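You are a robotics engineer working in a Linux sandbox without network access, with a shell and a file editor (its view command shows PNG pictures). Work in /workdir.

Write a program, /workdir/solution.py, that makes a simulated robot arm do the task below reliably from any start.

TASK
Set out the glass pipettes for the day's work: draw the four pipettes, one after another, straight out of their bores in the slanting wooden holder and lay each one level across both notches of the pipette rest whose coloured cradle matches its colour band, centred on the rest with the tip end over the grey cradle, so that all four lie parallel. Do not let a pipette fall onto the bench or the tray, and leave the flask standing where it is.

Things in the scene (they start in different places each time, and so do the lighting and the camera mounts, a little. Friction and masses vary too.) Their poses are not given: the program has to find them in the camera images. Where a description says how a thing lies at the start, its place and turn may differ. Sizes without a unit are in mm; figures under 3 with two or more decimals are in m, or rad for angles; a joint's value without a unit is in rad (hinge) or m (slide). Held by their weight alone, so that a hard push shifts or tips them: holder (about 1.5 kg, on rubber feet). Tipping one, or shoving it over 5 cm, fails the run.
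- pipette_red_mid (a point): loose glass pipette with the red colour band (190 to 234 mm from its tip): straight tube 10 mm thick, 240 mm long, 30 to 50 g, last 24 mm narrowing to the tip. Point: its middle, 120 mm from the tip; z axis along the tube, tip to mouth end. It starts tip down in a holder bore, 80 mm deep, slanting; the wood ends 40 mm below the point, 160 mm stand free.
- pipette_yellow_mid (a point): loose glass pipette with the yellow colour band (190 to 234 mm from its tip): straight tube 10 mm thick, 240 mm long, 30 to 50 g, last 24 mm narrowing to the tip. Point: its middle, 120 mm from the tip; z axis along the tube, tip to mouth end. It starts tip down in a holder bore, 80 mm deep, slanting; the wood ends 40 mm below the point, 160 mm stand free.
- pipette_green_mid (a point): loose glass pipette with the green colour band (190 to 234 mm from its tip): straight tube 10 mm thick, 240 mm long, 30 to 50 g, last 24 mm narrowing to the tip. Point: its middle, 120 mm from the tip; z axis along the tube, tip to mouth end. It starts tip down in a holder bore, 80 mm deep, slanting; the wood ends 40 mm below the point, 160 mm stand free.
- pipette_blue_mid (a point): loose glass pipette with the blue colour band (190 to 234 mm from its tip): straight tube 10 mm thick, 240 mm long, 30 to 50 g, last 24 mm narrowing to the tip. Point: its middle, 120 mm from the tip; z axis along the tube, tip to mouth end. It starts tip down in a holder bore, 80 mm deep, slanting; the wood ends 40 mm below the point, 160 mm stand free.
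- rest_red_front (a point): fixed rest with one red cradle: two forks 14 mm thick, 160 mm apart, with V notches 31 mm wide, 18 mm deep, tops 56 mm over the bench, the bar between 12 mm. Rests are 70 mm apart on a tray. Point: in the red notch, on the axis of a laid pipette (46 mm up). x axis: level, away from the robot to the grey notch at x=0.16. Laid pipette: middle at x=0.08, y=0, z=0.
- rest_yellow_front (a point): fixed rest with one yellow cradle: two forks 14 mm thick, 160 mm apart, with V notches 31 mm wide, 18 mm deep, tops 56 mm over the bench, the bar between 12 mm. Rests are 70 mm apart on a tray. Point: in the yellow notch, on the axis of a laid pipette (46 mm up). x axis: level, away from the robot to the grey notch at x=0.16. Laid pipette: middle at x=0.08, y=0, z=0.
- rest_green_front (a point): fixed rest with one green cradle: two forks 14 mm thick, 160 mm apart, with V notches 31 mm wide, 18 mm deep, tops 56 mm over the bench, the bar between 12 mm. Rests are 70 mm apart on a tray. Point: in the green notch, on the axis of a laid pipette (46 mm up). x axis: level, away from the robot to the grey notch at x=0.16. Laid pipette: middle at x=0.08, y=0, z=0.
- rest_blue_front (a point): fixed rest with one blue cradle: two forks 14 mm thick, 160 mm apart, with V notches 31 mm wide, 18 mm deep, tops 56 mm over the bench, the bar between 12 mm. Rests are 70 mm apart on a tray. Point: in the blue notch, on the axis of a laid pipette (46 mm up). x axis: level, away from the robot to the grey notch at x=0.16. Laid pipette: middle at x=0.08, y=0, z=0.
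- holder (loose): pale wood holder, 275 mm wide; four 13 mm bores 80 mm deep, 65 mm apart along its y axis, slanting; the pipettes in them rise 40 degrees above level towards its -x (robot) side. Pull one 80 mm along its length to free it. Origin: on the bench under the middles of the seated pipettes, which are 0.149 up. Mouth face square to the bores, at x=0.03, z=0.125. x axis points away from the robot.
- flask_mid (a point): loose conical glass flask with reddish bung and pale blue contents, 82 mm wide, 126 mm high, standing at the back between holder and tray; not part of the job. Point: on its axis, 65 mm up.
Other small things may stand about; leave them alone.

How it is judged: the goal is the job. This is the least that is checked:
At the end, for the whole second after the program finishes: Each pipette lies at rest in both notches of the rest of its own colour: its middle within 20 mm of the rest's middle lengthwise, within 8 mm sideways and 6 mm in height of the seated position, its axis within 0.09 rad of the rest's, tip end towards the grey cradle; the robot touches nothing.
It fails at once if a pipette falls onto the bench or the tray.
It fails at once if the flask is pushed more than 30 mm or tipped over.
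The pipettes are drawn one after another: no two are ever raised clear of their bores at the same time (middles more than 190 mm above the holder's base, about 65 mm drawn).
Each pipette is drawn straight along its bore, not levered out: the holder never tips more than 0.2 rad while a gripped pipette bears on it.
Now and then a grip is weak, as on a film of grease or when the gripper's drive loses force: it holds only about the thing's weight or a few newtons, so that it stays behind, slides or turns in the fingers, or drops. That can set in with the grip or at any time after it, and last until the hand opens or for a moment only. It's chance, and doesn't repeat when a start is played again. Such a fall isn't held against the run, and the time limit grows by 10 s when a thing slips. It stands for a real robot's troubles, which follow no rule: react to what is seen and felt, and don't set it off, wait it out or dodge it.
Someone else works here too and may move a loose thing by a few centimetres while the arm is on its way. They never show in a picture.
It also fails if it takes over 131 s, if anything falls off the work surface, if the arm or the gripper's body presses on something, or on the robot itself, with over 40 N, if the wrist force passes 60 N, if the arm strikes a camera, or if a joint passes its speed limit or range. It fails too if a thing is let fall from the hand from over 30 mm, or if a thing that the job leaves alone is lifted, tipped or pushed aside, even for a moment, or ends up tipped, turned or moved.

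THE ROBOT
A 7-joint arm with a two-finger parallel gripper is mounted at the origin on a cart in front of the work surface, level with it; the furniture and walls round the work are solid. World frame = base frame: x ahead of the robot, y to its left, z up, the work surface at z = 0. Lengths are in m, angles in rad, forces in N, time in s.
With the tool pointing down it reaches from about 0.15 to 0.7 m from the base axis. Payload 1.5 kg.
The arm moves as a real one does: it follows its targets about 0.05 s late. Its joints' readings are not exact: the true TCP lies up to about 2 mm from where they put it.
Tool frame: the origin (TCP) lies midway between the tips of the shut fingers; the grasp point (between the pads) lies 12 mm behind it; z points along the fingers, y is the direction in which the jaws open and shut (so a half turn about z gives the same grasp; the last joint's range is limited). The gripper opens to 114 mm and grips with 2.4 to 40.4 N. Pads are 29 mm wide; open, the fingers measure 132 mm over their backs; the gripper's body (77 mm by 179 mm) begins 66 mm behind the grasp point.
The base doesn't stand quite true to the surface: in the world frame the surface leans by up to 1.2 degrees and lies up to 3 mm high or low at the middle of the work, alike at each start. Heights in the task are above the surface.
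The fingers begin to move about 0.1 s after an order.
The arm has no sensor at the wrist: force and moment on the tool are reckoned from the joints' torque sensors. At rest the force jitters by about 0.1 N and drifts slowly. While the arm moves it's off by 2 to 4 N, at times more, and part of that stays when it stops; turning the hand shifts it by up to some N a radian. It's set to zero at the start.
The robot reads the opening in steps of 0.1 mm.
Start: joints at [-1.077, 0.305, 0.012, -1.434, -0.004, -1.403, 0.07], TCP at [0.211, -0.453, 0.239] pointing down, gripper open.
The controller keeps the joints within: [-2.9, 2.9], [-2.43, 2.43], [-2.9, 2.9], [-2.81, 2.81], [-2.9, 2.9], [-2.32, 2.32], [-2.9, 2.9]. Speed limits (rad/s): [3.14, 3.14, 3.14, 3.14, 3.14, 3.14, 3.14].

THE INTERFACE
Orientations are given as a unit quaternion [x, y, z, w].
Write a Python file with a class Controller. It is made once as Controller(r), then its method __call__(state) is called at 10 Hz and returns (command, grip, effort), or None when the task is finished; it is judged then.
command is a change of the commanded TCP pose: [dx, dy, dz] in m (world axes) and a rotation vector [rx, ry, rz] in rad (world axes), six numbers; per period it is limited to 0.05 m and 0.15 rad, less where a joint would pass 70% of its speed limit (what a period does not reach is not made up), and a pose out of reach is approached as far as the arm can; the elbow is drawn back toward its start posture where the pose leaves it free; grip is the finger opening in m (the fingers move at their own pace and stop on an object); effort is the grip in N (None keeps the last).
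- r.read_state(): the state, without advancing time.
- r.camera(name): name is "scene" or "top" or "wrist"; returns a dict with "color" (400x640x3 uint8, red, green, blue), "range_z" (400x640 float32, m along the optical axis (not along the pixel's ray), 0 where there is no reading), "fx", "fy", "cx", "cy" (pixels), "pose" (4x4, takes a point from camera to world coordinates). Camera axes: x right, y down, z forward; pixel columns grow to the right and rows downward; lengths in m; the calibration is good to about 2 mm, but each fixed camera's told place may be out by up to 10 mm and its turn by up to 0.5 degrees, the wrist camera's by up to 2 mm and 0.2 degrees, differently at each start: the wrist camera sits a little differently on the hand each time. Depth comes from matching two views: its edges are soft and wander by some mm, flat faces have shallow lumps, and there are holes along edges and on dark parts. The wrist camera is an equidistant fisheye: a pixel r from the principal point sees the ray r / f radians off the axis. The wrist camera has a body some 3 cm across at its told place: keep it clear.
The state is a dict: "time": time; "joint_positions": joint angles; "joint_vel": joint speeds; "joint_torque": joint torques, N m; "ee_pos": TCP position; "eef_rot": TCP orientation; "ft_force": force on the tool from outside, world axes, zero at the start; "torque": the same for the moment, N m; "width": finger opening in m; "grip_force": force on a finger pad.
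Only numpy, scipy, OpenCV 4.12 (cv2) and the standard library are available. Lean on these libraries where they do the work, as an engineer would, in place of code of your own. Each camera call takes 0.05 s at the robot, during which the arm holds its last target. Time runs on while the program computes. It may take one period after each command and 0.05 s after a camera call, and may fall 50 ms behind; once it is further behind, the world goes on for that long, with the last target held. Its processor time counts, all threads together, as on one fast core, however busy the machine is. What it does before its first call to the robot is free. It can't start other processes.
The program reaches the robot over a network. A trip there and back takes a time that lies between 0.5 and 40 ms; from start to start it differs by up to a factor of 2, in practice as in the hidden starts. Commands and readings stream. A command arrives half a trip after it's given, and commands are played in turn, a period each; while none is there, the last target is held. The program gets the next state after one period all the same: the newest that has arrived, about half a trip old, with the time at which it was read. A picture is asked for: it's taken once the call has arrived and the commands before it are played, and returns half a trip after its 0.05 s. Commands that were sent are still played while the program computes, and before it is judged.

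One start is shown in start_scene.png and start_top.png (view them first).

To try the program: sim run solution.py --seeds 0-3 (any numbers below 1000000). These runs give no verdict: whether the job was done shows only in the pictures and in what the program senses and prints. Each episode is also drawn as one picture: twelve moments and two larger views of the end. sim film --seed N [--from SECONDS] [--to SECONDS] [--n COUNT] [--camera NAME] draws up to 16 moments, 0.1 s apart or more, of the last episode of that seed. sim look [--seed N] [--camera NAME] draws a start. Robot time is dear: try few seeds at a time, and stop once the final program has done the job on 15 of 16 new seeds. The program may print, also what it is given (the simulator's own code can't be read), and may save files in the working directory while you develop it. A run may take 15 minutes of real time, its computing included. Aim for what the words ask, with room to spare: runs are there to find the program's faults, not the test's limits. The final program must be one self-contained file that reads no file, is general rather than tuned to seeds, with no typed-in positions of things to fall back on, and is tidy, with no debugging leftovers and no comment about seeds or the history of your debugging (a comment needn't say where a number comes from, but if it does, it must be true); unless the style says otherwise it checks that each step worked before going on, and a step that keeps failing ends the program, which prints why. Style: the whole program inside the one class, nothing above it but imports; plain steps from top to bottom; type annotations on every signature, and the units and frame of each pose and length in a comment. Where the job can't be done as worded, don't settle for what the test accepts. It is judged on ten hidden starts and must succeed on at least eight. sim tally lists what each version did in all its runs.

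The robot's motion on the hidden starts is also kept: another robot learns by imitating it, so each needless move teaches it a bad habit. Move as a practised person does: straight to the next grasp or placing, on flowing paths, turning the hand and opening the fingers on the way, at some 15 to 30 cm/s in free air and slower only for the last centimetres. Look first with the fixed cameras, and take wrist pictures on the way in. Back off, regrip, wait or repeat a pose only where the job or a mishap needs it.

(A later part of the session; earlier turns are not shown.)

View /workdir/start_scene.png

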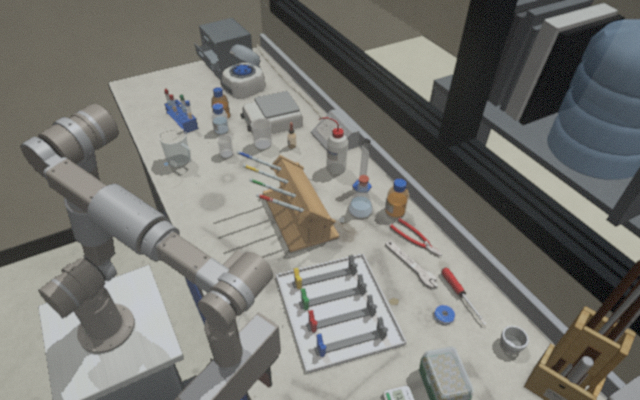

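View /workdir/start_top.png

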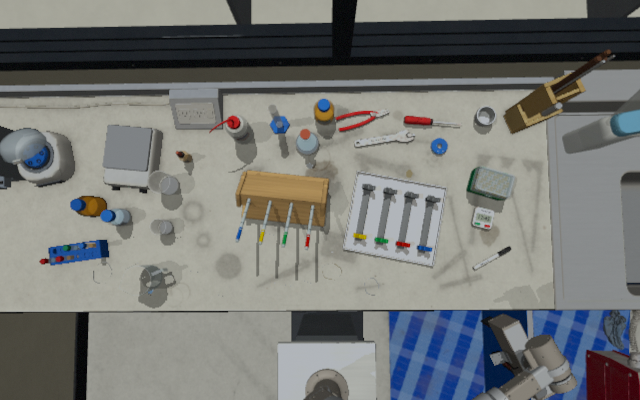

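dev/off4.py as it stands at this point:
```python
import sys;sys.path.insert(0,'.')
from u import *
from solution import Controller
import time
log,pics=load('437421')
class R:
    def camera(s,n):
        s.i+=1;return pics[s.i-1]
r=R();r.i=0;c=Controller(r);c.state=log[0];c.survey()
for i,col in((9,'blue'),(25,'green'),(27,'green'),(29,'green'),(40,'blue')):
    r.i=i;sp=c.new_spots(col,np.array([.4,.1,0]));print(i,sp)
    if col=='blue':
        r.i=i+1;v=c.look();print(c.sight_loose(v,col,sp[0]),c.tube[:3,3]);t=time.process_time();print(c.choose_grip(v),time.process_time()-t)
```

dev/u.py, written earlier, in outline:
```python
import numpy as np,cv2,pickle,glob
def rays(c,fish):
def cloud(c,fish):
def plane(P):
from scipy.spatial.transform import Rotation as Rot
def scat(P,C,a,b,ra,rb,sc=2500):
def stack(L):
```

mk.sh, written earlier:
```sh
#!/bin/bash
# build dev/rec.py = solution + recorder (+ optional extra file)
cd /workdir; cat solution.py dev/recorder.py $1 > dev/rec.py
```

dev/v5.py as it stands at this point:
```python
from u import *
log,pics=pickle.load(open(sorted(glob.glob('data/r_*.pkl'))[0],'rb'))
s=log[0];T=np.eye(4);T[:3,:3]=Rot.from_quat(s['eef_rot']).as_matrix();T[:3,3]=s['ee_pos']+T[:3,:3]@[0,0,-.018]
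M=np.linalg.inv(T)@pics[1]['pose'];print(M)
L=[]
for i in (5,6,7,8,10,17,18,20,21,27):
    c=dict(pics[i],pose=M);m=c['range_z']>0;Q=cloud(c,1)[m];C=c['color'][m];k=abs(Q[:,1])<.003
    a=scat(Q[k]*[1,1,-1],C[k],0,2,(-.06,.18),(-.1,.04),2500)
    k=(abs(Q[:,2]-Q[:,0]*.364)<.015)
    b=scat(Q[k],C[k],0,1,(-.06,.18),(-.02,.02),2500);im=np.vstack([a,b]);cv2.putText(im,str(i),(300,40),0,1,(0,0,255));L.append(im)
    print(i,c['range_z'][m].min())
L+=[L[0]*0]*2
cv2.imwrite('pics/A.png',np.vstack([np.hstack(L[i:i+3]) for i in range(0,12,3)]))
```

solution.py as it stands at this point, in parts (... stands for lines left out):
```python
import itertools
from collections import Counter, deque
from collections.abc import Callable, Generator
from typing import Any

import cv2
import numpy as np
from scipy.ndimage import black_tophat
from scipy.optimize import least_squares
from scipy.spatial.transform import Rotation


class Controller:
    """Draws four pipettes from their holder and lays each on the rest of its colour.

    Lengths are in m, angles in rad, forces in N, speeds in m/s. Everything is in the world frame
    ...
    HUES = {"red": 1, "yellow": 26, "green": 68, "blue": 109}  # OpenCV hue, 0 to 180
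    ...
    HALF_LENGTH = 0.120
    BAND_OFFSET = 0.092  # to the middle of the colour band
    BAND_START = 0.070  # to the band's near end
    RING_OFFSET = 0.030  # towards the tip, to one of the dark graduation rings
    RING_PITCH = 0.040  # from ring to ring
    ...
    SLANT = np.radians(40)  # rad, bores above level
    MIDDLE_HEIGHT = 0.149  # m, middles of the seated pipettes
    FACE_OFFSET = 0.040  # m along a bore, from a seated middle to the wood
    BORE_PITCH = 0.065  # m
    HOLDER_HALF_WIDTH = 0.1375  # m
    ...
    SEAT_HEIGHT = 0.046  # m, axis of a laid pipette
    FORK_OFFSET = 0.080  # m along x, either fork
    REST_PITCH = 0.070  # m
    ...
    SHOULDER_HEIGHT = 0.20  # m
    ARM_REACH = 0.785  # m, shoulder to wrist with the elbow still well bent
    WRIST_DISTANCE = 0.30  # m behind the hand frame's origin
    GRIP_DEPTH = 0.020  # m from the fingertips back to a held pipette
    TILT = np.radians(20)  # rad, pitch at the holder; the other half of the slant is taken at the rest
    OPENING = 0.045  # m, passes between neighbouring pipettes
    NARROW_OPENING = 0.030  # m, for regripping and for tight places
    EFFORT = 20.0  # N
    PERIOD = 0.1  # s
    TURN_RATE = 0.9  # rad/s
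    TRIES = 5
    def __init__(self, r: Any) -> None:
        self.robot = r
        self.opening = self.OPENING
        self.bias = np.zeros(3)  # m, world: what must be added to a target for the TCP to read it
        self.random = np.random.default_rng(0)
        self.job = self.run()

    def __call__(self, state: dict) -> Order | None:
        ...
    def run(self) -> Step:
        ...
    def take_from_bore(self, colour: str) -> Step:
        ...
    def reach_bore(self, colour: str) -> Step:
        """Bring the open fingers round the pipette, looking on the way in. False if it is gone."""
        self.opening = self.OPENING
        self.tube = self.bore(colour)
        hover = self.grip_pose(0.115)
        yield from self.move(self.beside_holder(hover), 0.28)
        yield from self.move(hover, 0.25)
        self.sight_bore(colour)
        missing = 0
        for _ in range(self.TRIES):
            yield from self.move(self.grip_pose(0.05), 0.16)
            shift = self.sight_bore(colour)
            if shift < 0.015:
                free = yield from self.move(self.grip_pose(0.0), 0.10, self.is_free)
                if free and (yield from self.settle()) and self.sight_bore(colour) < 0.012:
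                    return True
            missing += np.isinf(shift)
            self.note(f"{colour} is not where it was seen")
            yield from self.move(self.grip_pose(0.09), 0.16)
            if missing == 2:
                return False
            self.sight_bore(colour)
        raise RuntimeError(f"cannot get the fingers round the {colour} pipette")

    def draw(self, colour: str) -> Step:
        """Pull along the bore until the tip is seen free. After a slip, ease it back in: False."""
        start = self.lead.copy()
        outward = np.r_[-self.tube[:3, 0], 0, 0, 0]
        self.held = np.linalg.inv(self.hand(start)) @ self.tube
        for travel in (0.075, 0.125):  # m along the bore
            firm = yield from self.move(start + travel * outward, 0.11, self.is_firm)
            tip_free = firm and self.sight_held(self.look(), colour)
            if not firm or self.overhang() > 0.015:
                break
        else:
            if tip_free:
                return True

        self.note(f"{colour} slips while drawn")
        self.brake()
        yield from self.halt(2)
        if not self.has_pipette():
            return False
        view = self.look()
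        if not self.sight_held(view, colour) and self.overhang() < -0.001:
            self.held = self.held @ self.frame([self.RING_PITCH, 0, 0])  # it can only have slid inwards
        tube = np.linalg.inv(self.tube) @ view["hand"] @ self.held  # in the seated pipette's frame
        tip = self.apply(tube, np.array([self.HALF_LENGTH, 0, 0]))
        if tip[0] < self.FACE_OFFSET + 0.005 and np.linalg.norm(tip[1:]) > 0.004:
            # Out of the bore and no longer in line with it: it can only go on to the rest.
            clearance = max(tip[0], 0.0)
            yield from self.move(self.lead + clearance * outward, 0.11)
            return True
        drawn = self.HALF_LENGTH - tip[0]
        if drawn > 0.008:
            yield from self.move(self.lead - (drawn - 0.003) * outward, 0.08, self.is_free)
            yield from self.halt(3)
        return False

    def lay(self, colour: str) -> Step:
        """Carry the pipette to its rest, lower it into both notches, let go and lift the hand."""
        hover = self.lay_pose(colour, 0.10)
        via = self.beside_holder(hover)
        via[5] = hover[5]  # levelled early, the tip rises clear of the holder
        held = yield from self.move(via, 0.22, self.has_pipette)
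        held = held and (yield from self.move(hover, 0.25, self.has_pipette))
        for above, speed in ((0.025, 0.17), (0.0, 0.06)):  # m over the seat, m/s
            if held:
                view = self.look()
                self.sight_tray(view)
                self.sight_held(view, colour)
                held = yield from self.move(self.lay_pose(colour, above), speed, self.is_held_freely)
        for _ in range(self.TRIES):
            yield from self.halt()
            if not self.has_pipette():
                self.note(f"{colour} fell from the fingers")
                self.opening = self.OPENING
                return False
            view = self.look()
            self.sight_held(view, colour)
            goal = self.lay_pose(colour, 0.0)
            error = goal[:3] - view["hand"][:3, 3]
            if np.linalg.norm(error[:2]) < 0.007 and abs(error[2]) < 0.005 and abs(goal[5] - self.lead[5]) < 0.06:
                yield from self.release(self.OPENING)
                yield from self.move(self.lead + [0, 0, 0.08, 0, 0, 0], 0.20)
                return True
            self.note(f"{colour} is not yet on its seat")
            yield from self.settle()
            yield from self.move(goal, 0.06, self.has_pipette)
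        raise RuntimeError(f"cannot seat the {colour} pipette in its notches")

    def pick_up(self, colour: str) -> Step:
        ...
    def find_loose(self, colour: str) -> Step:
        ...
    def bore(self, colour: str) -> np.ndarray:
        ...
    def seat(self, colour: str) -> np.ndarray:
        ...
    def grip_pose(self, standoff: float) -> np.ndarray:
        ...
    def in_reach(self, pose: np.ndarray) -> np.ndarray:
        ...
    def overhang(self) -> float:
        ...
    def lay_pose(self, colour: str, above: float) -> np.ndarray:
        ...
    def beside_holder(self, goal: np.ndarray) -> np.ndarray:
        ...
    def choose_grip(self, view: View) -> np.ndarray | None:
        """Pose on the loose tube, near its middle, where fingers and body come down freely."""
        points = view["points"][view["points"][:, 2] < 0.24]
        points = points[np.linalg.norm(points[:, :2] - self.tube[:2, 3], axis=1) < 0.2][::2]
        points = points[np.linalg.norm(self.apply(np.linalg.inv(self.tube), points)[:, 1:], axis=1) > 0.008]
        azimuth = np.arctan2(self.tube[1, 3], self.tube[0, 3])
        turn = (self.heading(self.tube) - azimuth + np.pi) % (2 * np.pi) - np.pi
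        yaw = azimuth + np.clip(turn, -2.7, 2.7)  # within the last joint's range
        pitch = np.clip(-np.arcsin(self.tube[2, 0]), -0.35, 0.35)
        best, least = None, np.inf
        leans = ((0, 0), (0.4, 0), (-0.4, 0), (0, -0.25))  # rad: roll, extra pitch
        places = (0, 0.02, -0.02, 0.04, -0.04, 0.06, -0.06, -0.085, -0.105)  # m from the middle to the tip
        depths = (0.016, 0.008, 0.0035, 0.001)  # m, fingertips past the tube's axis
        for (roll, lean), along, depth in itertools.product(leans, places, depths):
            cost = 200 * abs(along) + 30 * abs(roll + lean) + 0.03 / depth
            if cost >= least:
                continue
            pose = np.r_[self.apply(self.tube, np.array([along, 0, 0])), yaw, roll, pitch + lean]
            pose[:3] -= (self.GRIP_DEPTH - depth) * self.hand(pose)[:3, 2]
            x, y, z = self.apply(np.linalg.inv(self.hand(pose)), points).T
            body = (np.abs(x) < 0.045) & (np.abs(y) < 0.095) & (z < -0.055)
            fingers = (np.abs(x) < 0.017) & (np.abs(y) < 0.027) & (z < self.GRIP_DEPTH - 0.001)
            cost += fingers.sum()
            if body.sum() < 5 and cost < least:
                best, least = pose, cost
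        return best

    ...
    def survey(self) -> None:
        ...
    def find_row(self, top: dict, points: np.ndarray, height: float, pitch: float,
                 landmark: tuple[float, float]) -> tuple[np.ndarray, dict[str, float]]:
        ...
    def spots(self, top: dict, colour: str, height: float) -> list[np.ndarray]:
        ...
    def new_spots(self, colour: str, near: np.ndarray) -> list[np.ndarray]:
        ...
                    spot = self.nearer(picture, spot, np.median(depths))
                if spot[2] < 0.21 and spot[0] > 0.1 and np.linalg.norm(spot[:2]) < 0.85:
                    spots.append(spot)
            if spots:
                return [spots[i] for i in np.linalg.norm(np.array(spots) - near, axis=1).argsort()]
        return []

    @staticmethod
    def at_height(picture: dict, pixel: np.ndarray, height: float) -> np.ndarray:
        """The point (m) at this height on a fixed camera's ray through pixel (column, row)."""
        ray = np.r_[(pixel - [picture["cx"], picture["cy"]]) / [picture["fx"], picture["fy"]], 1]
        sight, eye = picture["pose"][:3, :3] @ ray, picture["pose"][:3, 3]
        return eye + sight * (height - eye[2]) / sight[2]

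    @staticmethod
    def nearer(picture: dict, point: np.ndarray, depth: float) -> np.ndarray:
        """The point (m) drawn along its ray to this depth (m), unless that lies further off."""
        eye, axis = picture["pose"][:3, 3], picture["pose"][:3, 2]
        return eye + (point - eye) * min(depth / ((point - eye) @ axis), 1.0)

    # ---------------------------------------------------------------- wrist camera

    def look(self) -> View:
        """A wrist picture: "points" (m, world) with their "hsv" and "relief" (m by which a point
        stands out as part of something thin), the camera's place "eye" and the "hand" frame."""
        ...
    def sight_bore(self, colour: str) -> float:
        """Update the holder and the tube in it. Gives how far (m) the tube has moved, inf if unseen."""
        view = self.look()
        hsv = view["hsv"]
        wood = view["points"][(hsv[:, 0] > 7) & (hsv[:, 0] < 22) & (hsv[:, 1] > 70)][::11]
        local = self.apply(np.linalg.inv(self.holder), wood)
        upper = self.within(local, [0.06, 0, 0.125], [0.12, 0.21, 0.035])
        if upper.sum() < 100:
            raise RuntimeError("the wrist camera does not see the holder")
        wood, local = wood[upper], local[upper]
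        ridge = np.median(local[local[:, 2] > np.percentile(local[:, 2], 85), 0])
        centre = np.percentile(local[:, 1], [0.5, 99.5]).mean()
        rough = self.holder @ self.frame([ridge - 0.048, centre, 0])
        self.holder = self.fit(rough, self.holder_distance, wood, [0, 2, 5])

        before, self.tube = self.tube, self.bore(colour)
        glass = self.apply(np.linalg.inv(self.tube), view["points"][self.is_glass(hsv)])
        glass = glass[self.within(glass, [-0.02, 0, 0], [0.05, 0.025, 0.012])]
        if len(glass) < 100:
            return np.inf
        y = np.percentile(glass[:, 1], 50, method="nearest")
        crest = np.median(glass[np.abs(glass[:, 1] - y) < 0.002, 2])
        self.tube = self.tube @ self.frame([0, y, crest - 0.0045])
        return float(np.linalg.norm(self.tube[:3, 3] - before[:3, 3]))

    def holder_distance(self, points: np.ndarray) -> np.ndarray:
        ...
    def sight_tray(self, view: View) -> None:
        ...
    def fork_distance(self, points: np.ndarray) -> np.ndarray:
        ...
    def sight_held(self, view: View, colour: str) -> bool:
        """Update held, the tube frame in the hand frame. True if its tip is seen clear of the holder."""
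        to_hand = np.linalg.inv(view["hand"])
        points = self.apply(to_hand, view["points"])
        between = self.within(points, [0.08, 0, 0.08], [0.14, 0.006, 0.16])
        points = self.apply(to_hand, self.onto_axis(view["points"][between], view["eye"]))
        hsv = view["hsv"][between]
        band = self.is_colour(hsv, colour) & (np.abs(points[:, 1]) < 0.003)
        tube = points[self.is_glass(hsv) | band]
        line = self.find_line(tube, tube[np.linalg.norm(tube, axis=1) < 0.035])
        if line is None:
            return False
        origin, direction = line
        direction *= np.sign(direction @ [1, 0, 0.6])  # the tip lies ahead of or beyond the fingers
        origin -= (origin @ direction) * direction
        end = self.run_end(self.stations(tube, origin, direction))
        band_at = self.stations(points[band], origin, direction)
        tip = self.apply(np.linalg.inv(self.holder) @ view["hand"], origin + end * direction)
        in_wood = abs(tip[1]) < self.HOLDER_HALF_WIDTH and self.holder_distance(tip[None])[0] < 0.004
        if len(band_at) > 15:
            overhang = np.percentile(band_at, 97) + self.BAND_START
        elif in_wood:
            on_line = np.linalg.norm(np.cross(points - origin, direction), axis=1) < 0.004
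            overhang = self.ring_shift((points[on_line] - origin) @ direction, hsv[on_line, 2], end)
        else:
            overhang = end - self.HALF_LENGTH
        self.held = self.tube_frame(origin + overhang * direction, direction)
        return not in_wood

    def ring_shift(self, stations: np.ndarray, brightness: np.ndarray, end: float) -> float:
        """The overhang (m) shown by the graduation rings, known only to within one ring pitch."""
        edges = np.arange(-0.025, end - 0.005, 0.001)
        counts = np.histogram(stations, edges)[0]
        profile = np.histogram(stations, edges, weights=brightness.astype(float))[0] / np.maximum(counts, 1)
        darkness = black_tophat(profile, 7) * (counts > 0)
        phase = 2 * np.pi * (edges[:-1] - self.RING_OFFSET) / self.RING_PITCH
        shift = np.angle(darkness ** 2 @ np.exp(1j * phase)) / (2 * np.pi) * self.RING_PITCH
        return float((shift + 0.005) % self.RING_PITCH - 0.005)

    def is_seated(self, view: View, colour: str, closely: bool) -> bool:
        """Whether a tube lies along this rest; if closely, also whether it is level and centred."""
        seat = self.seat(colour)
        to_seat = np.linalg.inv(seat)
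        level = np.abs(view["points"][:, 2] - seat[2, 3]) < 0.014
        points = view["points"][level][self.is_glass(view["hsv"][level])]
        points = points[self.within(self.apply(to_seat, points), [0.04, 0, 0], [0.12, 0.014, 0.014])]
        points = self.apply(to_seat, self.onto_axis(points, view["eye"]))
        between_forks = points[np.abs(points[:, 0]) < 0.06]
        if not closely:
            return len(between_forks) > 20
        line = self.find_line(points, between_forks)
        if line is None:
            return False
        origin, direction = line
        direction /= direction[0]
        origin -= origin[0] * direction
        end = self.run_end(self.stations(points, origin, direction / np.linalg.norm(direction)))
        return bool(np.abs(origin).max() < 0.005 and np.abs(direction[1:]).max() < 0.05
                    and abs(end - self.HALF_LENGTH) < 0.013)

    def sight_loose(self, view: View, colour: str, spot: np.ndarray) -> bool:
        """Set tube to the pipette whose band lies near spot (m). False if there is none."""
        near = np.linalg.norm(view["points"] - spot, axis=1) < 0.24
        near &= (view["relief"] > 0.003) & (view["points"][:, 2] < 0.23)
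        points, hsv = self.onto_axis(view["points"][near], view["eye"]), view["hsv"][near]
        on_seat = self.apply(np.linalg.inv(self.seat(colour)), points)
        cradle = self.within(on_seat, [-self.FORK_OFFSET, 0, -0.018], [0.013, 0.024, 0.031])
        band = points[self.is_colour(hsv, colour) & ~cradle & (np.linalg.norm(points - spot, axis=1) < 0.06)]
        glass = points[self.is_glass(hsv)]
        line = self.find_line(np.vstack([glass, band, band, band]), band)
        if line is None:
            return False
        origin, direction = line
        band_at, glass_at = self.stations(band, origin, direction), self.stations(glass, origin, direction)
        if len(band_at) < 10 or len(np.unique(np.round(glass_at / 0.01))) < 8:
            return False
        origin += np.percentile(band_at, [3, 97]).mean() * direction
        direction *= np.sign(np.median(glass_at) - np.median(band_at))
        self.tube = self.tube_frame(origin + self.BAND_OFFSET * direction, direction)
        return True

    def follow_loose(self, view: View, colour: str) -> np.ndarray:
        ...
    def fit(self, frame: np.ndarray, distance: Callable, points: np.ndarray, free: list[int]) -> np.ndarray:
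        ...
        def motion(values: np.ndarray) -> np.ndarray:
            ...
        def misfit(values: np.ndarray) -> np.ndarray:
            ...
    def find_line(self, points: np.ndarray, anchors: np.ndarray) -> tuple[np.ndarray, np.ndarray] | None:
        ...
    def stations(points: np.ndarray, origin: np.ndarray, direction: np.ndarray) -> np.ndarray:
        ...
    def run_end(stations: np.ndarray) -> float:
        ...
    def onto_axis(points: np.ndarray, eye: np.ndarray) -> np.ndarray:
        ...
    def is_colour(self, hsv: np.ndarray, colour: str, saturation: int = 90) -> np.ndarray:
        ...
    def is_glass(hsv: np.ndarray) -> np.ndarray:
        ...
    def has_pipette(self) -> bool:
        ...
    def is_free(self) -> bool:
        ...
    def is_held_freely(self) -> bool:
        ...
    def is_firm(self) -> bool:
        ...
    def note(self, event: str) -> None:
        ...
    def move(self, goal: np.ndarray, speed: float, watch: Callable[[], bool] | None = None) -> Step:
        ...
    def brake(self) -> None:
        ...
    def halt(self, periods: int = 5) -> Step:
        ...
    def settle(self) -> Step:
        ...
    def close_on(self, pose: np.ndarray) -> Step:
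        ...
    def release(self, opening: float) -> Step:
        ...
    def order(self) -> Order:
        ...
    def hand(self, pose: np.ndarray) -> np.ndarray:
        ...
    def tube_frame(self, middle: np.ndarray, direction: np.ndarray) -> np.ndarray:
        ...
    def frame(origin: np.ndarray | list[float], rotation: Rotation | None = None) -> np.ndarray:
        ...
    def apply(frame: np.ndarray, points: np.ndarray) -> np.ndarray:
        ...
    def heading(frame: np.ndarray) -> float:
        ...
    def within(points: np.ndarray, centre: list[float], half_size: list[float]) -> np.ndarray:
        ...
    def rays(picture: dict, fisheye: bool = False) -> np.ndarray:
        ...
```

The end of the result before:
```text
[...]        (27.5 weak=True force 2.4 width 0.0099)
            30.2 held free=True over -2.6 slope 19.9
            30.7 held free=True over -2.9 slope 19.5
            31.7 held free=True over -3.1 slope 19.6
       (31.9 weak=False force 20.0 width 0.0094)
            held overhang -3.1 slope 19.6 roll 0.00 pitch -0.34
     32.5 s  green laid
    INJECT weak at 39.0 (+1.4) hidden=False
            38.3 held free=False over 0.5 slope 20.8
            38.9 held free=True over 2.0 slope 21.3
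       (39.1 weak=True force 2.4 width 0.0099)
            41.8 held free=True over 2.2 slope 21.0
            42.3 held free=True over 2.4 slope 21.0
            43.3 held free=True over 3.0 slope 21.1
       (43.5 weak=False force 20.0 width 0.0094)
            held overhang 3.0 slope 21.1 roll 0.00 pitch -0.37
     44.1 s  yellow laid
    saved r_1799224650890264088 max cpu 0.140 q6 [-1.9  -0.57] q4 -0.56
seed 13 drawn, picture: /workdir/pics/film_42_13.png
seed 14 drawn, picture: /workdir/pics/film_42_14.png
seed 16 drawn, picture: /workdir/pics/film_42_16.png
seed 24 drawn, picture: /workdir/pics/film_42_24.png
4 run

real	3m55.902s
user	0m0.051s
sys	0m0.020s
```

```bash
cd /workdir; python3 - <<'E'
s=open('solution.py').read()
def rep(a,b):
    global s
    assert s.count(a)==1,a
    s=s.replace(a,b)
rep('''        if not self.sight_held(view, colour) and self.overhang() < -0.001:
            self.held = self.held @ self.frame([self.RING_PITCH, 0, 0])  # it can only have slid inwards
''','''        travel = np.linalg.norm(self.lead[:3] - start[:3])
        if not self.sight_held(view, colour) and self.overhang() < -0.0025 and travel > 0.035:
            self.held = self.held @ self.frame([self.RING_PITCH, 0, 0])  # it can only have slid inwards
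''')
rep('''        if drawn > 0.008:
            yield from self.move(self.lead - (drawn - 0.003) * outward, 0.08, self.is_free)
            yield from self.halt(3)
''','''        if drawn > 0.002:
            yield from self.move(self.lead - drawn * outward, 0.08, self.is_free)
            yield from self.halt(3)
''')
rep("(shift + 0.005) % self.RING_PITCH - 0.005","(shift + 0.006) % self.RING_PITCH - 0.006")
rep('''        tip = self.apply(np.linalg.inv(self.holder) @ view["hand"], origin + end * direction)
        in_wood = abs(tip[1]) < self.HOLDER_HALF_WIDTH and self.holder_distance(tip[None])[0] < 0.004
''','''        wood = points[self.is_wood(hsv)] - origin
        wood = wood[np.linalg.norm(np.cross(wood, direction), axis=1) < 0.02] @ direction
        in_wood = len(wood) > 20 and abs(np.median(wood) - end) < 0.008
''')
rep('''view["points"][(hsv[:, 0] > 7) & (hsv[:, 0] < 22) & (hsv[:, 1] > 70)][::11]''','''view["points"][self.is_wood(hsv)][::11]''')
rep('''    @staticmethod
    def is_glass(''','''    @staticmethod
    def is_wood(hsv: np.ndarray) -> np.ndarray:
        return (hsv[..., 0] > 7) & (hsv[..., 0] < 24) & (hsv[..., 1] > 70)

    @staticmethod
    def is_glass(''')
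open('solution.py','w').write(s)
E
cat >> dev/off4.py <<'E'
P=v['points'];P=P[(P[:,2]<.24)&(np.linalg.norm(P[:,:2]-c.tube[:2,3],axis=1)<.2)]
q=c.apply(np.linalg.inv(c.tube),P);C=cv2.cvtColor(v['hsv'][None],cv2.COLOR_HSV2RGB)[0][(v['points'][:,2]<.24)&(np.linalg.norm(v['points'][:,:2]-c.tube[:2,3],axis=1)<.2)]
k=abs(q[:,1])<.095
cv2.imwrite('pics/A.png',np.hstack([scat(q[k],C[k],0,2,(-.2,.15),(-.02,.24)),scat(q,C,1,2,(-.12,.12),(-.02,.24))]))
E
OMP_NUM_THREADS=1 python3 dev/off4.py
cat > dev/replay.py <<'E'
# re-measure the recorded draw pictures with the present code
import sys;sys.path.insert(0,'.')
from u import *
from solution import Controller
for n in sorted({f.split('_')[1] for f in glob.glob('data/r_*.part')}):
    log,pics=load(n)
    class R:
        def camera(s,k): s.i+=1;return pics[s.i-1]
    r=R();r.i=0;c=Controller(r);c.state=log[0];c.survey();c.held=np.eye(4);o=[]
    for i,p in enumerate(pics):
        if p['who'][1:2]==['draw']:
            r.i=i;f=c.sight_held(c.look(),'green');o.append('%s%.0f'%('F' if f else 'w',c.overhang()*1e3))
    print(n[-6:],*o)
E
python3 dev/replay.py
```

View /workdir/pics/A.png

```text
9 [array([0.4843, 0.1182, 0.02  ])]
True [0.5759 0.1284 0.0065]
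None 0.15000461599999992
25 [array([0.2092, 0.205 , 0.02  ])]
27 [array([0.2104, 0.2041, 0.02  ])]
29 [array([0.2125, 0.2035, 0.02  ])]
40 [array([0.4843, 0.1182, 0.02  ])]
True [0.576  0.1285 0.0065]
None 0.12137374300000014
516069 F-79 F-28 F-0 F-27 F2 F-27 F4 F-27 F3
984168 F-29 F-0 F-28 F0 F-28 F1 F-27 F2
381775 F-29 F1 F-27 F1 F-73 F-28 F2 F-79 F-29 F2
626200 F-29 F-0 F-29 F-0 F-28 F1 F-77 F-25 F3
405296 F-29 F0 F-28 F2 F-28 F0 F-28 F1
437421 F-29 F0 F-27 F1 F-27 F1 F-28 F1
937574 F-29 F-0 F-74 F-79 F-26 F0 F-28 F1 F-26 F2
275047 F-29 F-0 F-28 F1 F-27 F0 F-28 F2
561071 F-29 F0 F-29 F0 F-61 F-5 F-28 F2
264088 F-29 F0 F-27 F1 F-36 F-2 F-26 F2
763933 F-75 F-29 F-23 F-29 F-28 F-28 F0 F-46 F0 F-28 F2
157069 F-28 F1 F-44 F-27 F1 F-55 F-28 F-1
```

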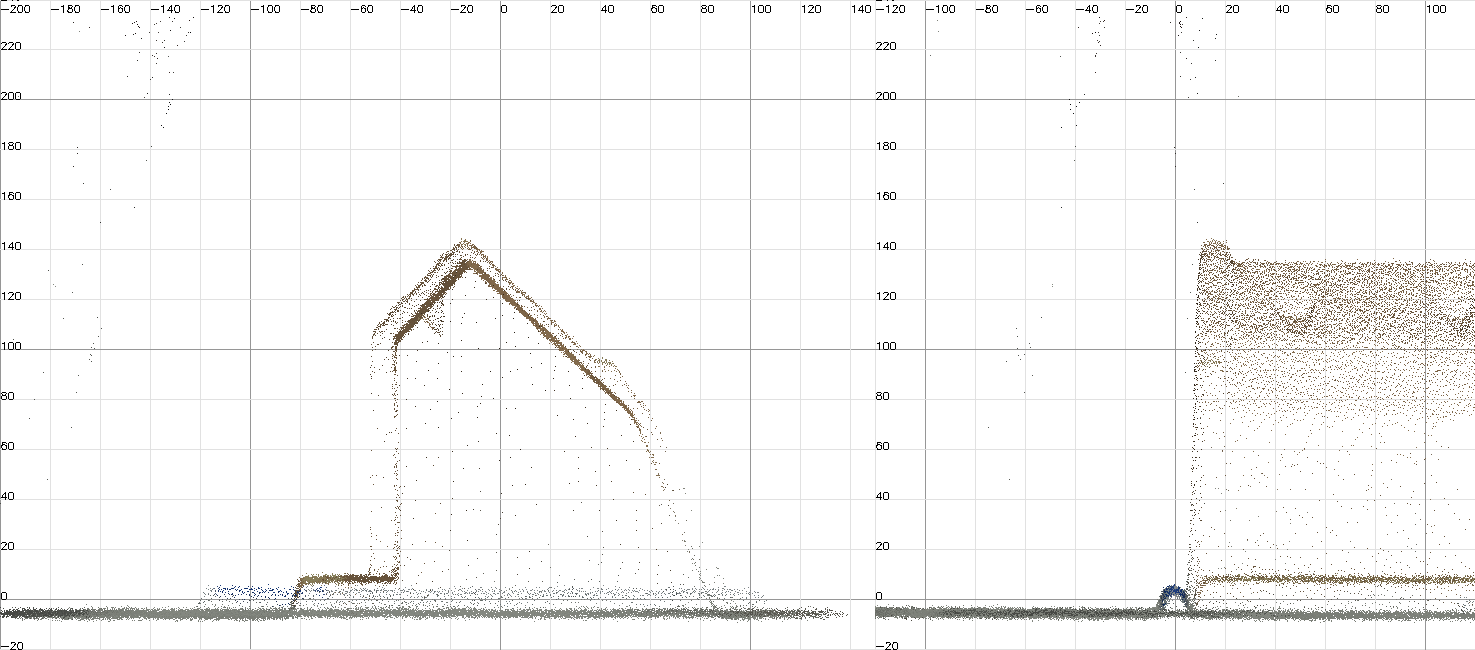

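```bash
cd /workdir; python3 - <<'E'
s=open('solution.py').read()
def rep(a,b):
    global s
    assert s.count(a)==1,a
    s=s.replace(a,b)
rep('''axis=1) < 0.02] @ direction
        in_wood = len(wood) > 20 and abs(np.median(wood) - end) < 0.008
''','''axis=1) < 0.015] @ direction
        in_wood = len(wood) > 10 and abs(np.median(wood) - end) < 0.007
''')
rep("from scipy.spatial.transform","from scipy.spatial import KDTree\nfrom scipy.spatial.transform")
rep('''axis=1) > 0.008]
''','''axis=1) > 0.008]
        points = points[KDTree(points).query(points, k=[6])[0][:, 0] < 0.005]  # stray depth stands alone
''')
open('solution.py','w').write(s)
E
OMP_NUM_THREADS=1 python3 dev/off4.py; python3 dev/replay.py
```

```text
9 [array([0.4843, 0.1182, 0.02  ])]
True [0.5759 0.1284 0.0065]
[0.471  0.1241 0.0233 0.0413 0.     0.0027] 0.1879819060000001
25 [array([0.2092, 0.205 , 0.02  ])]
27 [array([0.2104, 0.2041, 0.02  ])]
29 [array([0.2125, 0.2035, 0.02  ])]
40 [array([0.4843, 0.1182, 0.02  ])]
True [0.576  0.1285 0.0065]
[0.4711 0.125  0.0233 0.0326 0.     0.003 ] 0.18717463200000006
516069 w-2 w-2 F-0 w-1 F2 w-0 F4 w-0 F3
984168 w-1 F-0 w-1 F0 w-0 F1 w0 F2
381775 w-1 F1 w-1 F1 w2 w0 F2 w-1 w0 F2
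626200 w-1 F-0 w-1 F-0 w-1 F1 w1 w1 F3
405296 w-1 F0 w-1 F2 w-0 F0 w0 F1
437421 w-1 F0 w-1 F1 w-0 F1 w-0 F1
937574 w-1 F-0 w3 w-2 w-0 F0 w-0 F1 w0 F2
275047 w-1 F-0 w-0 F1 w-0 F0 w0 F2
561071 w-1 F0 w-1 F0 F-61 F-5 w-0 F2
264088 w-1 F0 w-1 F1 w-4 F-2 w1 F2
763933 w-1 w-6 w-6 F-29 F-28 w-1 F0 w32 F0 w0 F2
157069 w-1 F1 w-1 w-1 F1 F-55 w-1 F-1
```

```bash
cd /workdir; cat > dev/inj_odd.py <<'E'


Rec = Controller
class Controller(Rec):
    def __init__(s, r):
        super().__init__(r); s.rg = np.random.default_rng(); s.seen = []; s.soft = False; s.done = set()
    def close_on(s, pose):
        if len(s.seen) in (0, 2) and s.in_bores and not s.soft and pose[2] > .12:
            d = s.rg.uniform(.035, .06); print('INJECT off-centre', d); pose = pose - np.r_[d*s.tube[:3, 0], 0, 0, 0]; s.off = d
            yield from s.move(pose, .1); yield from s.halt()
        yield from super().close_on(pose)
    def draw(s, colour):
        if len(s.seen) in (0, 2):
            s.held = np.linalg.inv(s.hand(s.lead)) @ s.tube
            yield from s.move(s.lead - np.r_[.125*s.tube[:3, 0], 0, 0, 0], .11); s.sight_held(s.look(), colour); s.soft = s.state['time'] + .7; s.seen.append(colour); return True
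        ok = yield from super().draw(colour)
        if ok: s.seen.append(colour)
        return ok
    def lay(s, colour):
        if colour not in s.done and len(s.seen) in (2, 4):
            s.done.add(colour)
            if len(s.seen) == 2:
                p = s.apply(s.holder, np.array([-.06, -.3, .2])); y = np.arctan2(p[1], p[0]) + s.rg.choice([-1, 1])*2.75
                yield from s.move(np.r_[p, 0, 0, -.35], .2); p[:2] = .33, -.02;
                yield from s.move(np.r_[p, y, 0, -.35], .2); z = .11
            else:
                p = s.apply(s.holder, np.array([.05, -.165, .2])); y = s.heading(s.holder); z = .12
                yield from s.move(np.r_[s.lead[:2], .23, y, 0, -.35], .2);  yield from s.move(np.r_[p, y, 0, -.35], .2)
            yield from s.move(np.r_[p[:2], z, y, 0, -.35], .2); yield from s.halt(); print('INJECT drop', p.round(2), y)
            yield from s.release(.045); return False
        return (yield from super().lay(colour))
    def sight_held(s, v, c):
        o = super().sight_held(v, c); print('        %.1f held free=%s over %.1f slope %.1f' % (s.state['time'], o, s.overhang()*1e3, np.degrees(np.arctan2(s.held[2,0], s.held[0,0])))); return o
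    def choose_grip(s, view):
        g = super().choose_grip(view); print('        tube', s.tube[:3, 3].round(3), s.tube[:3, 0].round(2), 'grip', None if g is None else g.round(3)); return g
    def order(s):
        c, g, e = super().order()
        if g > 0: s.soft = False
        if s.soft and s.state['time'] > s.soft: e = 2.4
        return c, g, e
E
dev/mk.sh dev/inj_odd.py; time sim run dev/rec.py --seeds 4,5,6,8
```

```text
seed 4: ran (85.68 s, 0.14 s of it while the program computed)
  peaks (forces smoothed over 0.04 s; joint_speed as a share of its limit): {'wrist_N': 5.49, 'joint_speed': 0.68}
  printed:
    INJECT off-centre 0.04635296577108029
            7.0 held free=True over 45.7 slope 19.7
       (7.8 weak=True force 2.4 width 0.0098)
            8.7 held free=True over 45.6 slope 20.1
            9.1 held free=True over 45.7 slope 20.0
            10.1 held free=True over 45.6 slope 20.1
       (10.3 weak=False force 20.0 width 0.0093)
            held overhang 45.6 slope 20.1 roll 0.00 pitch -0.35
     10.9 s  yellow laid
            15.4 held free=False over -0.8 slope 19.3
            16.0 held free=True over 1.1 slope 19.6
    INJECT drop [ 0.33 -0.02  0.2 ] -3.0104758666447093
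            tube [ 0.33  -0.021  0.004] [-1.  -0.1  0. ] grip [ 0.33  -0.021  0.021 -2.762  0.    -0.003]
            38.4 held free=True over 0.0 slope 0.6
            38.8 held free=True over 0.0 slope 0.6
            39.8 held free=True over 0.2 slope 0.8
            held overhang 0.2 slope 0.8 roll 0.00 pitch -0.01
     40.6 s  red laid
    INJECT off-centre 0.052440330052346544
            47.2 held free=True over 51.6 slope 19.8
       (48.0 weak=True force 2.4 width 0.0098)
            49.3 held free=True over 51.4 slope 20.0
            49.9 held free=True over 51.3 slope 20.0
            50.9 held free=True over 51.4 slope 20.0
       (51.1 weak=False force 20.0 width 0.0093)
            held overhang 51.4 slope 20.0 roll 0.00 pitch -0.35
     51.7 s  green laid
            56.9 held free=False over -0.3 slope 19.1
            57.5 held free=True over 0.3 slope 19.6
    INJECT drop [0.54 0.01 0.2 ] -0.17448525132664497
            tube [0.542 0.01  0.003] [ 0.98 -0.19 -0.  ] grip [ 0.439  0.031  0.02  -0.195  0.     0.   ]
            71.1 held free=True over 105.2 slope 0.7
            71.6 held free=True over 105.2 slope 0.7
            72.6 held free=True over 105.0 slope 0.8
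            held overhang 105.0 slope 0.8 roll 0.00 pitch -0.01
     73.4 s  blue not seated
            tube [ 0.453 -0.392  0.047] [ 1.  0. -0.] grip [ 0.453 -0.392  0.051  0.003  0.     0.001]
            81.5 held free=True over 10.9 slope 0.6
            82.0 held free=True over 10.8 slope 0.7
            83.0 held free=True over 10.9 slope 0.7
            held overhang 10.9 slope 0.7 roll 0.00 pitch -0.01
     83.8 s  blue laid
    saved r_1799225139539538031 max cpu 0.315 q6 [-1.89 -0.43] q4 -0.76
seed 5: ran (85.96 s)
  peaks (forces smoothed over 0.04 s; joint_speed as a share of its limit): {'wrist_N': 5.31, 'joint_speed': 0.46}
  printed:
    INJECT off-centre 0.036371662715396394
            7.2 held free=True over 39.6 slope 19.8
       (8.1 weak=True force 2.4 width 0.0098)
            9.6 held free=True over 38.8 slope 20.0
            10.1 held free=True over 37.6 slope 20.3
            11.1 held free=True over 37.9 slope 20.5
       (11.2 weak=False force 20.0 width 0.0093)
            held overhang 37.9 slope 20.5 roll 0.00 pitch -0.36
     11.8 s  green laid
            17.0 held free=False over -1.1 slope 19.4
            17.6 held free=True over 0.9 slope 19.9
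    INJECT drop [ 0.33 -0.02  0.2 ] -2.763549750371485
            tube [ 0.333 -0.021  0.004] [-0.93 -0.36  0.03] grip [ 0.334 -0.021  0.021 -2.763  0.    -0.032]
            39.3 held free=True over 1.3 slope 2.2
            39.8 held free=True over 1.6 slope 2.2
            40.8 held free=True over 1.5 slope 2.8
            held overhang 1.5 slope 2.8 roll 0.00 pitch -0.04
     41.6 s  yellow laid
    INJECT off-centre 0.051846898915705916
            48.6 held free=True over 50.2 slope 19.8
       (49.5 weak=True force 2.4 width 0.0099)
            51.0 held free=True over 49.8 slope 20.2
            51.5 held free=True over 49.9 slope 20.3
            52.5 held free=True over 49.9 slope 20.3
       (52.6 weak=False force 20.0 width 0.0094)
            held overhang 49.9 slope 20.3 roll 0.00 pitch -0.35
     53.2 s  blue laid
            58.7 held free=False over -0.1 slope 19.4
            59.3 held free=True over 2.2 slope 19.7
    INJECT drop [0.54 0.14 0.2 ] 0.07965005200351277
            tube [0.538 0.142 0.001] [ 1.    0.07 -0.01] grip [0.453 0.136 0.018 0.071 0.    0.006]
            71.9 held free=True over 84.1 slope 0.3
            72.4 held free=True over 83.9 slope 0.3
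            73.4 held free=True over 83.9 slope 0.3
            held overhang 83.9 slope 0.3 roll 0.00 pitch -0.01
     74.2 s  red not seated
            tube [ 0.504 -0.116  0.043] [ 0.99  0.15 -0.03] grip [ 0.504 -0.116  0.047  0.15   0.     0.027]
            81.8 held free=True over 1.5 slope 0.5
            82.3 held free=True over 1.5 slope 0.5
            83.2 held free=True over 2.1 slope 0.6
            held overhang 2.1 slope 0.6 roll 0.00 pitch -0.01
     84.0 s  red laid
    saved r_1799225144239832181 max cpu 0.236 q6 [-1.92 -0.53] q4 -0.70
seed 6: ran (109.82 s, 0.11 s of it while the program computed)
  peaks (forces smoothed over 0.04 s; joint_speed as a share of its limit): {'wrist_N': 9.78, 'joint_speed': 0.61}
  printed:
    INJECT off-centre 0.04385666363620074
       (6.1 weak=True force 6.3 width 0.0098)
       (6.8 weak=False force 20.0 width 0.0095)
            7.1 held free=True over 98.5 slope 19.7
      9.1 s  blue fell from the fingers
            tube [0.537 0.086 0.169] [ 0.71  0.51 -0.48] grip [0.538 0.087 0.172 0.625 0.    0.35 ]
       (16.8 weak=True force 8.4 width 0.0097)
       (17.2 weak=False force 20.0 width 0.0095)
            18.8 held free=True over 3.5 slope 22.4
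            19.2 held free=True over 3.3 slope 22.3
            20.2 held free=True over 1.9 slope 22.3
            held overhang 1.9 slope 22.3 roll 0.00 pitch -0.39
     21.0 s  blue laid
            22.4 holder shift 0.037 turn 0.370
            23.1 holder shift 0.024 turn -0.000
            25.6 held free=False over -0.7 slope 19.7
            26.2 held free=True over 0.4 slope 19.9
    INJECT drop [ 0.33 -0.02  0.2 ] 2.5995156060668396
            tube [ 0.326 -0.02   0.007] [-0.9   0.44 -0.01] grip [ 0.38  -0.046  0.024  2.639  0.     0.012]
            47.9 held free=True over 53.8 slope 0.1
            48.4 held free=True over 53.5 slope 0.0
            49.4 held free=True over 53.8 slope 0.1
            held overhang 53.8 slope 0.1 roll 0.00 pitch -0.00
     50.2 s  red not seated
            tube [ 0.616 -0.142  0.049] [ 1.    0.01 -0.  ] grip [ 0.616 -0.142  0.053  0.013  0.     0.003]
            57.6 held free=True over 1.3 slope 0.6
            58.1 held free=True over 1.4 slope 0.7
            59.1 held free=True over 1.7 slope 0.7
            held overhang 1.7 slope 0.7 roll 0.00 pitch -0.01
     59.9 s  red laid
    INJECT off-centre 0.052843493373296926
            65.9 held free=True over 52.0 slope 19.9
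       (66.8 weak=True force 2.4 width 0.0099)
            68.1 held free=True over 52.1 slope 20.0
            68.6 held free=True over 52.0 slope 20.0
            69.5 held free=True over 52.0 slope 20.0
       (69.7 weak=False force 20.0 width 0.0095)
            held overhang 52.0 slope 20.0 roll 0.00 pitch -0.35
     70.3 s  green laid
            75.7 held free=False over -0.3 slope 19.7
            76.3 held free=True over 1.2 slope 19.9
    INJECT drop [0.64 0.08 0.2 ] 0.3780374258942196
            tube [0.642 0.077 0.006] [ 0.93  0.38 -0.02] grip [0.545 0.037 0.025 0.388 0.    0.021]
            89.0 held free=True over 104.3 slope 0.2
            89.5 held free=True over 104.3 slope 0.1
            90.5 held free=True over 104.4 slope 0.2
            held overhang 104.4 slope 0.2 roll 0.00 pitch -0.00
     91.2 s  yellow not seated
            tube [ 0.599 -0.212  0.05 ] [ 1.    0.01 -0.01] grip [ 0.599 -0.212  0.054  0.013  0.     0.006]
            105.7 held free=True over 10.8 slope 0.5
            106.2 held free=True over 11.0 slope 0.5
            107.1 held free=True over 11.1 slope 0.5
            held overhang 11.1 slope 0.5 roll 0.00 pitch -0.01
    107.9 s  yellow laid
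    saved r_1799225333683963602 max cpu 0.262 q6 [-1.93 -0.47] q4 -0.73
seed 8: ran (83.16 s, 0.12 s of it while the program computed)
  peaks (forces smoothed over 0.04 s; joint_speed as a share of its limit): {'wrist_N': 4.9, 'joint_speed': 0.47}
  printed:
    INJECT off-centre 0.036531229333105764
            7.0 held free=True over 39.1 slope 19.8
       (7.9 weak=True force 2.4 width 0.0099)
            8.7 held free=True over 37.2 slope 19.8
            9.2 held free=True over 37.4 slope 19.8
            10.2 held free=True over 37.6 slope 19.9
       (10.3 weak=False force 20.0 width 0.0094)
            held overhang 37.6 slope 19.9 roll 0.00 pitch -0.35
     10.9 s  yellow laid
            15.6 held free=False over -0.6 slope 19.4
            16.2 held free=True over 0.1 slope 19.9
    INJECT drop [ 0.33 -0.02  0.2 ] -2.947169004114234
            tube [ 0.32  -0.023  0.016] [-0.99 -0.12 -0.11] grip [ 0.319 -0.023  0.028 -2.77   0.     0.111]
            38.4 held free=True over -2.7 slope 0.2
            38.9 held free=True over -2.9 slope 0.3
            39.8 held free=True over -1.9 slope 0.4
            held overhang -1.9 slope 0.4 roll 0.00 pitch -0.00
     40.6 s  blue laid
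    INJECT off-centre 0.05666521531828801
            46.8 held free=True over 56.1 slope 19.8
       (47.6 weak=True force 2.4 width 0.0099)
            48.8 held free=True over 55.8 slope 19.9
            49.3 held free=True over 55.9 slope 19.9
            50.3 held free=True over 55.7 slope 19.9
       (50.5 weak=False force 20.0 width 0.0094)
            held overhang 55.7 slope 19.9 roll 0.00 pitch -0.35
     51.1 s  red laid
            56.4 held free=False over 0.1 slope 19.6
            57.0 held free=True over 1.7 slope 19.8
    INJECT drop [0.62 0.04 0.2 ] 0.059522256098172494
            tube [0.617 0.043 0.007] [ 1.    0.05 -0.  ] grip [0.512 0.038 0.023 0.048 0.    0.002]
            68.9 held free=True over 104.5 slope 0.8
            69.4 held free=True over 104.5 slope 0.8
            70.4 held free=True over 104.3 slope 0.8
            held overhang 104.3 slope 0.8 roll 0.00 pitch -0.01
     71.2 s  green not seated
            tube [ 0.489 -0.051  0.048] [ 0.99 -0.13 -0.  ] grip [ 0.489 -0.051  0.052 -0.127  0.     0.003]
            79.0 held free=True over 11.0 slope 0.5
            79.5 held free=True over 10.3 slope 0.5
            80.5 held free=True over 11.1 slope 0.5
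            held overhang 11.1 slope 0.5 roll 0.00 pitch -0.01
     81.2 s  green laid
    saved r_1799225222058726572 max cpu 0.290 q6 [-1.97 -0.4 ] q4 -0.62
seed 4 drawn, picture: /workdir/pics/film_46_4.png
seed 5 drawn, picture: /workdir/pics/film_46_5.png
seed 6 drawn, picture: /workdir/pics/film_46_6.png
seed 8 drawn, picture: /workdir/pics/film_46_8.png
4 run

real	8m21.899s
user	0m0.047s
sys	0m0.018s
```

```bash
cd /workdir; python3 - <<'E'
s=open('solution.py').read()
def rep(a,b):
    global s
    assert s.count(a)==1,a
    s=s.replace(a,b)
a=s.index("    def is_seated(");b=s.index("    def sight_loose(")
s=s[:a]+'''    def is_seated(self, view: View, colour: str, closely: bool) -> bool:
        """Whether a tube lies along this rest; if closely, also whether it is level and centred."""
        seat = self.seat(colour)
        to_seat = np.linalg.inv(seat)
        near = np.abs(view["points"][:, 2] - seat[2, 3]) < 0.014
        near[near] = self.within(self.apply(to_seat, view["points"][near]), [0.02, 0, 0], [0.14, 0.014, 0.014])
        points, hsv = self.apply(to_seat, self.onto_axis(view["points"][near], view["eye"])), view["hsv"][near]
        glass, band = points[self.is_glass(hsv)], points[self.is_colour(hsv, colour)]
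        between_forks = glass[np.abs(glass[:, 0]) < 0.06]
        if not closely:
            return len(between_forks) > 20
        line = self.find_line(glass, between_forks)
        if line is None:
            return False
        origin, direction = line
        direction *= np.sign(direction[0])
        origin -= origin[0] / direction[0] * direction
        band_at = self.stations(band, origin, direction)
        if len(band_at) > 15:
            middle = np.percentile(band_at, 97) + self.BAND_START
        else:
            middle = self.run_end(self.stations(glass, origin, direction)) - self.HALF_LENGTH
        return bool(np.abs(origin).max() < 0.005 and np.abs(direction[1:]).max() < 0.05 and abs(middle) < 0.013)

'''+s[b:]
rep('''            yield from self.settle()
            yield from self.move(goal, 0.06, self.has_pipette)
''','''            if not (yield from self.settle()):
                yield from self.move(self.lead + [0, 0, 0.02, 0, 0, 0], 0.06)
            yield from self.move(goal, 0.06, self.is_held_freely)
''')
rep('''        self.robot = r
        self.opening = self.OPENING
''','''        self.robot = r
        self.holder = np.eye(4)  # frames in the world, found by survey() and kept up by the wrist camera
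        self.tray = np.eye(4)
        self.tube = np.eye(4)  # the pipette to be gripped next, in the world
        self.held = np.eye(4)  # the gripped pipette, in the hand frame
        self.opening = self.OPENING  # m, as ordered
''')
open('solution.py','w').write(s)
E
cat > dev/replay2.py <<'E'
import sys;sys.path.insert(0,'.')
from u import *
from solution import Controller
for n in sorted({f.split('_')[1] for f in glob.glob('data/r_*.part')}):
    log,pics=load(n)
    class R:
        def camera(s,k): s.i+=1;return pics[s.i-1]
    r=R();r.i=0;c=Controller(r);c.state=log[0];c.survey();o=[];w=[]
    for i,p in enumerate(pics):
        r.i=i
        if p['who'][1:2]==['lay']: c.sight_tray(c.look())
        if p['who'][1:2]==['sight_bore'] and not w:
            v=c.look();q=c.apply(np.linalg.inv(c.holder),v['points']);k=c.within(q,[.07,0,.12],[.02,.1,.03]);w=np.percentile(v['hsv'][k],[5,50,95],axis=0).T.astype(int).tolist()
        if p['who'][1:2]==['run'] and p['name']=='wrist' and i>2:
            v=c.look();o.append(''.join(k[0].upper() if c.is_seated(v,k,True) else k[0] if c.is_seated(v,k,False) else '.' for k in c.rests))
    print(n[-6:],*o,w)
E
python3 dev/replay2.py
cat > dev/inj_droop.py <<'E'


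Rec = Controller
class Controller(Rec):
    TILT = -0.27
    def sight_held(s, v, c):
        o = super().sight_held(v, c); print('        %.1f held free=%s over %.1f slope %.1f' % (s.state['time'], o, s.overhang()*1e3, np.degrees(np.arctan2(s.held[2,0], s.held[0,0])))); return o
E
dev/mk.sh dev/inj_droop.py; time sim run dev/rec.py --seeds 3,14
```

```text
516069 ..Yg .BY. RBY. RBYG [[16, 17, 18], [101, 103, 105], [84, 156, 163]]
984168 ...Y .R.Y .RGY BRGY [[15, 16, 17], [107, 109, 111], [137, 155, 166]]
381775 R... R.G. R.GY RBgy [[16, 17, 17], [117, 119, 120], [146, 156, 165]]
626200 .gB. ..BR YgBR YGBR [[16, 17, 17], [109, 111, 113], [124, 137, 150]]
405296 ...R .B.R .BYR GBYR [[15, 16, 17], [110, 113, 116], [92, 140, 150]]
437421 .yR. .YR. [[16, 17, 18], [101, 105, 107], [131, 143, 151]]
937574 .G.. YG.. YGB. YGBR [[17, 17, 18], [107, 110, 112], [103, 139, 185]]
275047 .Y.. .YB. RYB. RYBG [[15, 15, 17], [113, 121, 123], [153, 167, 178]]
561071 Gy.. G.rB G.RB GYRB [[16, 17, 18], [105, 108, 113], [76, 81, 119]]
264088 ..rB ..RB G.RB GYRB [[17, 17, 18], [104, 107, 109], [101, 112, 153]]
763933 ..bY .G.Y .GBY RGBY [[17, 18, 18], [109, 111, 113], [128, 147, 158]]
157069 ...Y ..RY .BRY GBRY [[18, 18, 22], [97, 107, 110], [101, 155, 158]]
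538031 ...Y .R.Y .RGY BRGY BRGY [[15, 16, 17], [107, 109, 111], [137, 155, 166]]
832181 .G.. YG.. ygb. YGBr YGBR [[17, 17, 18], [107, 110, 112], [103, 134, 185]]
726572 .Y.. .YB. RYB. RYBg RYBG [[15, 15, 17], [113, 121, 123], [153, 167, 178]]
963602 ...B ..RB ..RB G.RB GYRB GYRB [[16, 17, 18], [101, 105, 107], [131, 143, 151]]
seed 3: stopped at 53.81 s: the force at the wrist passed 60 N (53.81 s, 0.07 s of it while the program computed)
  peaks (forces smoothed over 0.04 s; joint_speed as a share of its limit): {'wrist_N': 60.46, 'joint_speed': 0.67}
  printed:
      4.9 s  yellow slips while drawn
            5.1 held free=True over -73.9 slope 53.7
            7.5 held free=False over -1.5 slope 53.1
            8.1 held free=True over 4.3 slope 53.3
            9.2 held free=True over -0.4 slope 53.1
            9.8 held free=True over -0.4 slope 53.1
            11.2 held free=True over -0.4 slope 32.0
            held overhang -0.4 slope 32.0 roll 0.00 pitch -0.55
     12.0 s  yellow laid
            13.4 holder shift 0.019 turn -0.088
     15.7 s  blue slips while drawn
            15.9 held free=False over -5.1 slope 52.7
       (17.7 weak=True force 9.1 width 0.0097)
     17.7 s  blue slips while drawn
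            17.9 held free=False over 32.6 slope 52.4
       (18.1 weak=False force 8.7 width 0.0097)
            20.1 held free=True over -23.0 slope 47.3
            20.7 held free=True over -6.2 slope 48.4
            22.4 held free=True over -6.3 slope 48.4
            22.9 held free=True over -6.6 slope 48.5
            24.2 held free=True over -5.7 slope 34.9
            held overhang -5.7 slope 34.9 roll 0.00 pitch -0.60
     24.9 s  blue laid
            29.7 held free=True over -11.9 slope 46.2
            30.3 held free=True over -5.2 slope 47.1
            32.7 held free=True over -5.6 slope 47.0
            33.1 held free=True over -4.8 slope 47.0
            34.4 held free=True over -3.4 slope 35.1
     34.4 s  red is not yet on its seat
            36.2 held free=True over -4.2 slope 35.0
     36.2 s  red is not yet on its seat
            37.9 held free=True over -4.4 slope 35.0
     37.9 s  red is not yet on its seat
            39.7 held free=True over -4.2 slope 35.0
     39.7 s  red is not yet on its seat
            41.5 held free=True over -2.7 slope 35.1
            held overhang -2.7 slope 35.1 roll 0.00 pitch -0.60
     42.2 s  red laid
       (47.0 weak=True force 1.9 width 0.0099)
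     47.0 s  green slips while drawn
            47.2 held free=False over -4.0 slope 48.6
       (47.8 weak=False force 0.9 width 0.0100)
     49.7 s  green slips while drawn
            49.9 held free=False over -4.1 slope 49.4
     52.0 s  green slips while drawn
            52.2 held free=True over -80.0 slope 54.2
seed 14: ran (35.0 s, 0.08 s of it while the program computed)
  peaks (forces smoothed over 0.04 s; joint_speed as a share of its limit): {'wrist_N': 21.02, 'joint_speed': 0.36}
  printed:
      5.3 s  green slips while drawn
            5.5 held free=False over -2.2 slope 53.2
      7.3 s  green slips while drawn
            7.5 held free=False over -5.0 slope 52.4
      9.8 s  green slips while drawn
            10.1 held free=False over 28.5 slope 50.6
            12.7 held free=True over -40.7 slope 52.2
            13.3 held free=True over -35.5 slope 52.4
            15.0 held free=True over -36.2 slope 52.3
            15.6 held free=True over -36.7 slope 52.5
            16.9 held free=True over -36.2 slope 30.8
            held overhang -36.2 slope 30.8 roll 0.00 pitch -0.51
     17.7 s  green laid
            19.6 holder shift 0.018 turn -0.067
            22.7 held free=True over -78.2 slope 55.5
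            23.3 held free=True over -80.0 slope 54.8
            24.8 held free=True over -80.0 slope 54.6
            25.6 held free=True over -80.0 slope 54.8
            26.2 held free=True over -80.0 slope 53.4
     26.2 s  blue is not yet on its seat
            27.9 held free=True over -80.0 slope 53.2
     27.9 s  blue is not yet on its seat
            29.4 held free=True over -80.0 slope 53.4
     29.4 s  blue is not yet on its seat
            30.9 held free=True over -79.2 slope 53.5
     30.9 s  blue is not yet on its seat
            32.4 held free=True over -79.2 slope 53.2
     32.4 s  blue is not yet on its seat
    Stopped at 33.7 s: cannot seat the blue pipette in its notches
    saved r_1799225569653390632 max cpu 0.190 q6 [-1.4  -0.24] q4 -1.44
seed 3 drawn, picture: /workdir/pics/film_48_3.png
seed 14 drawn, picture: /workdir/pics/film_48_14.png
2 run

real	3m10.840s
user	0m0.053s
sys	0m0.010s
```

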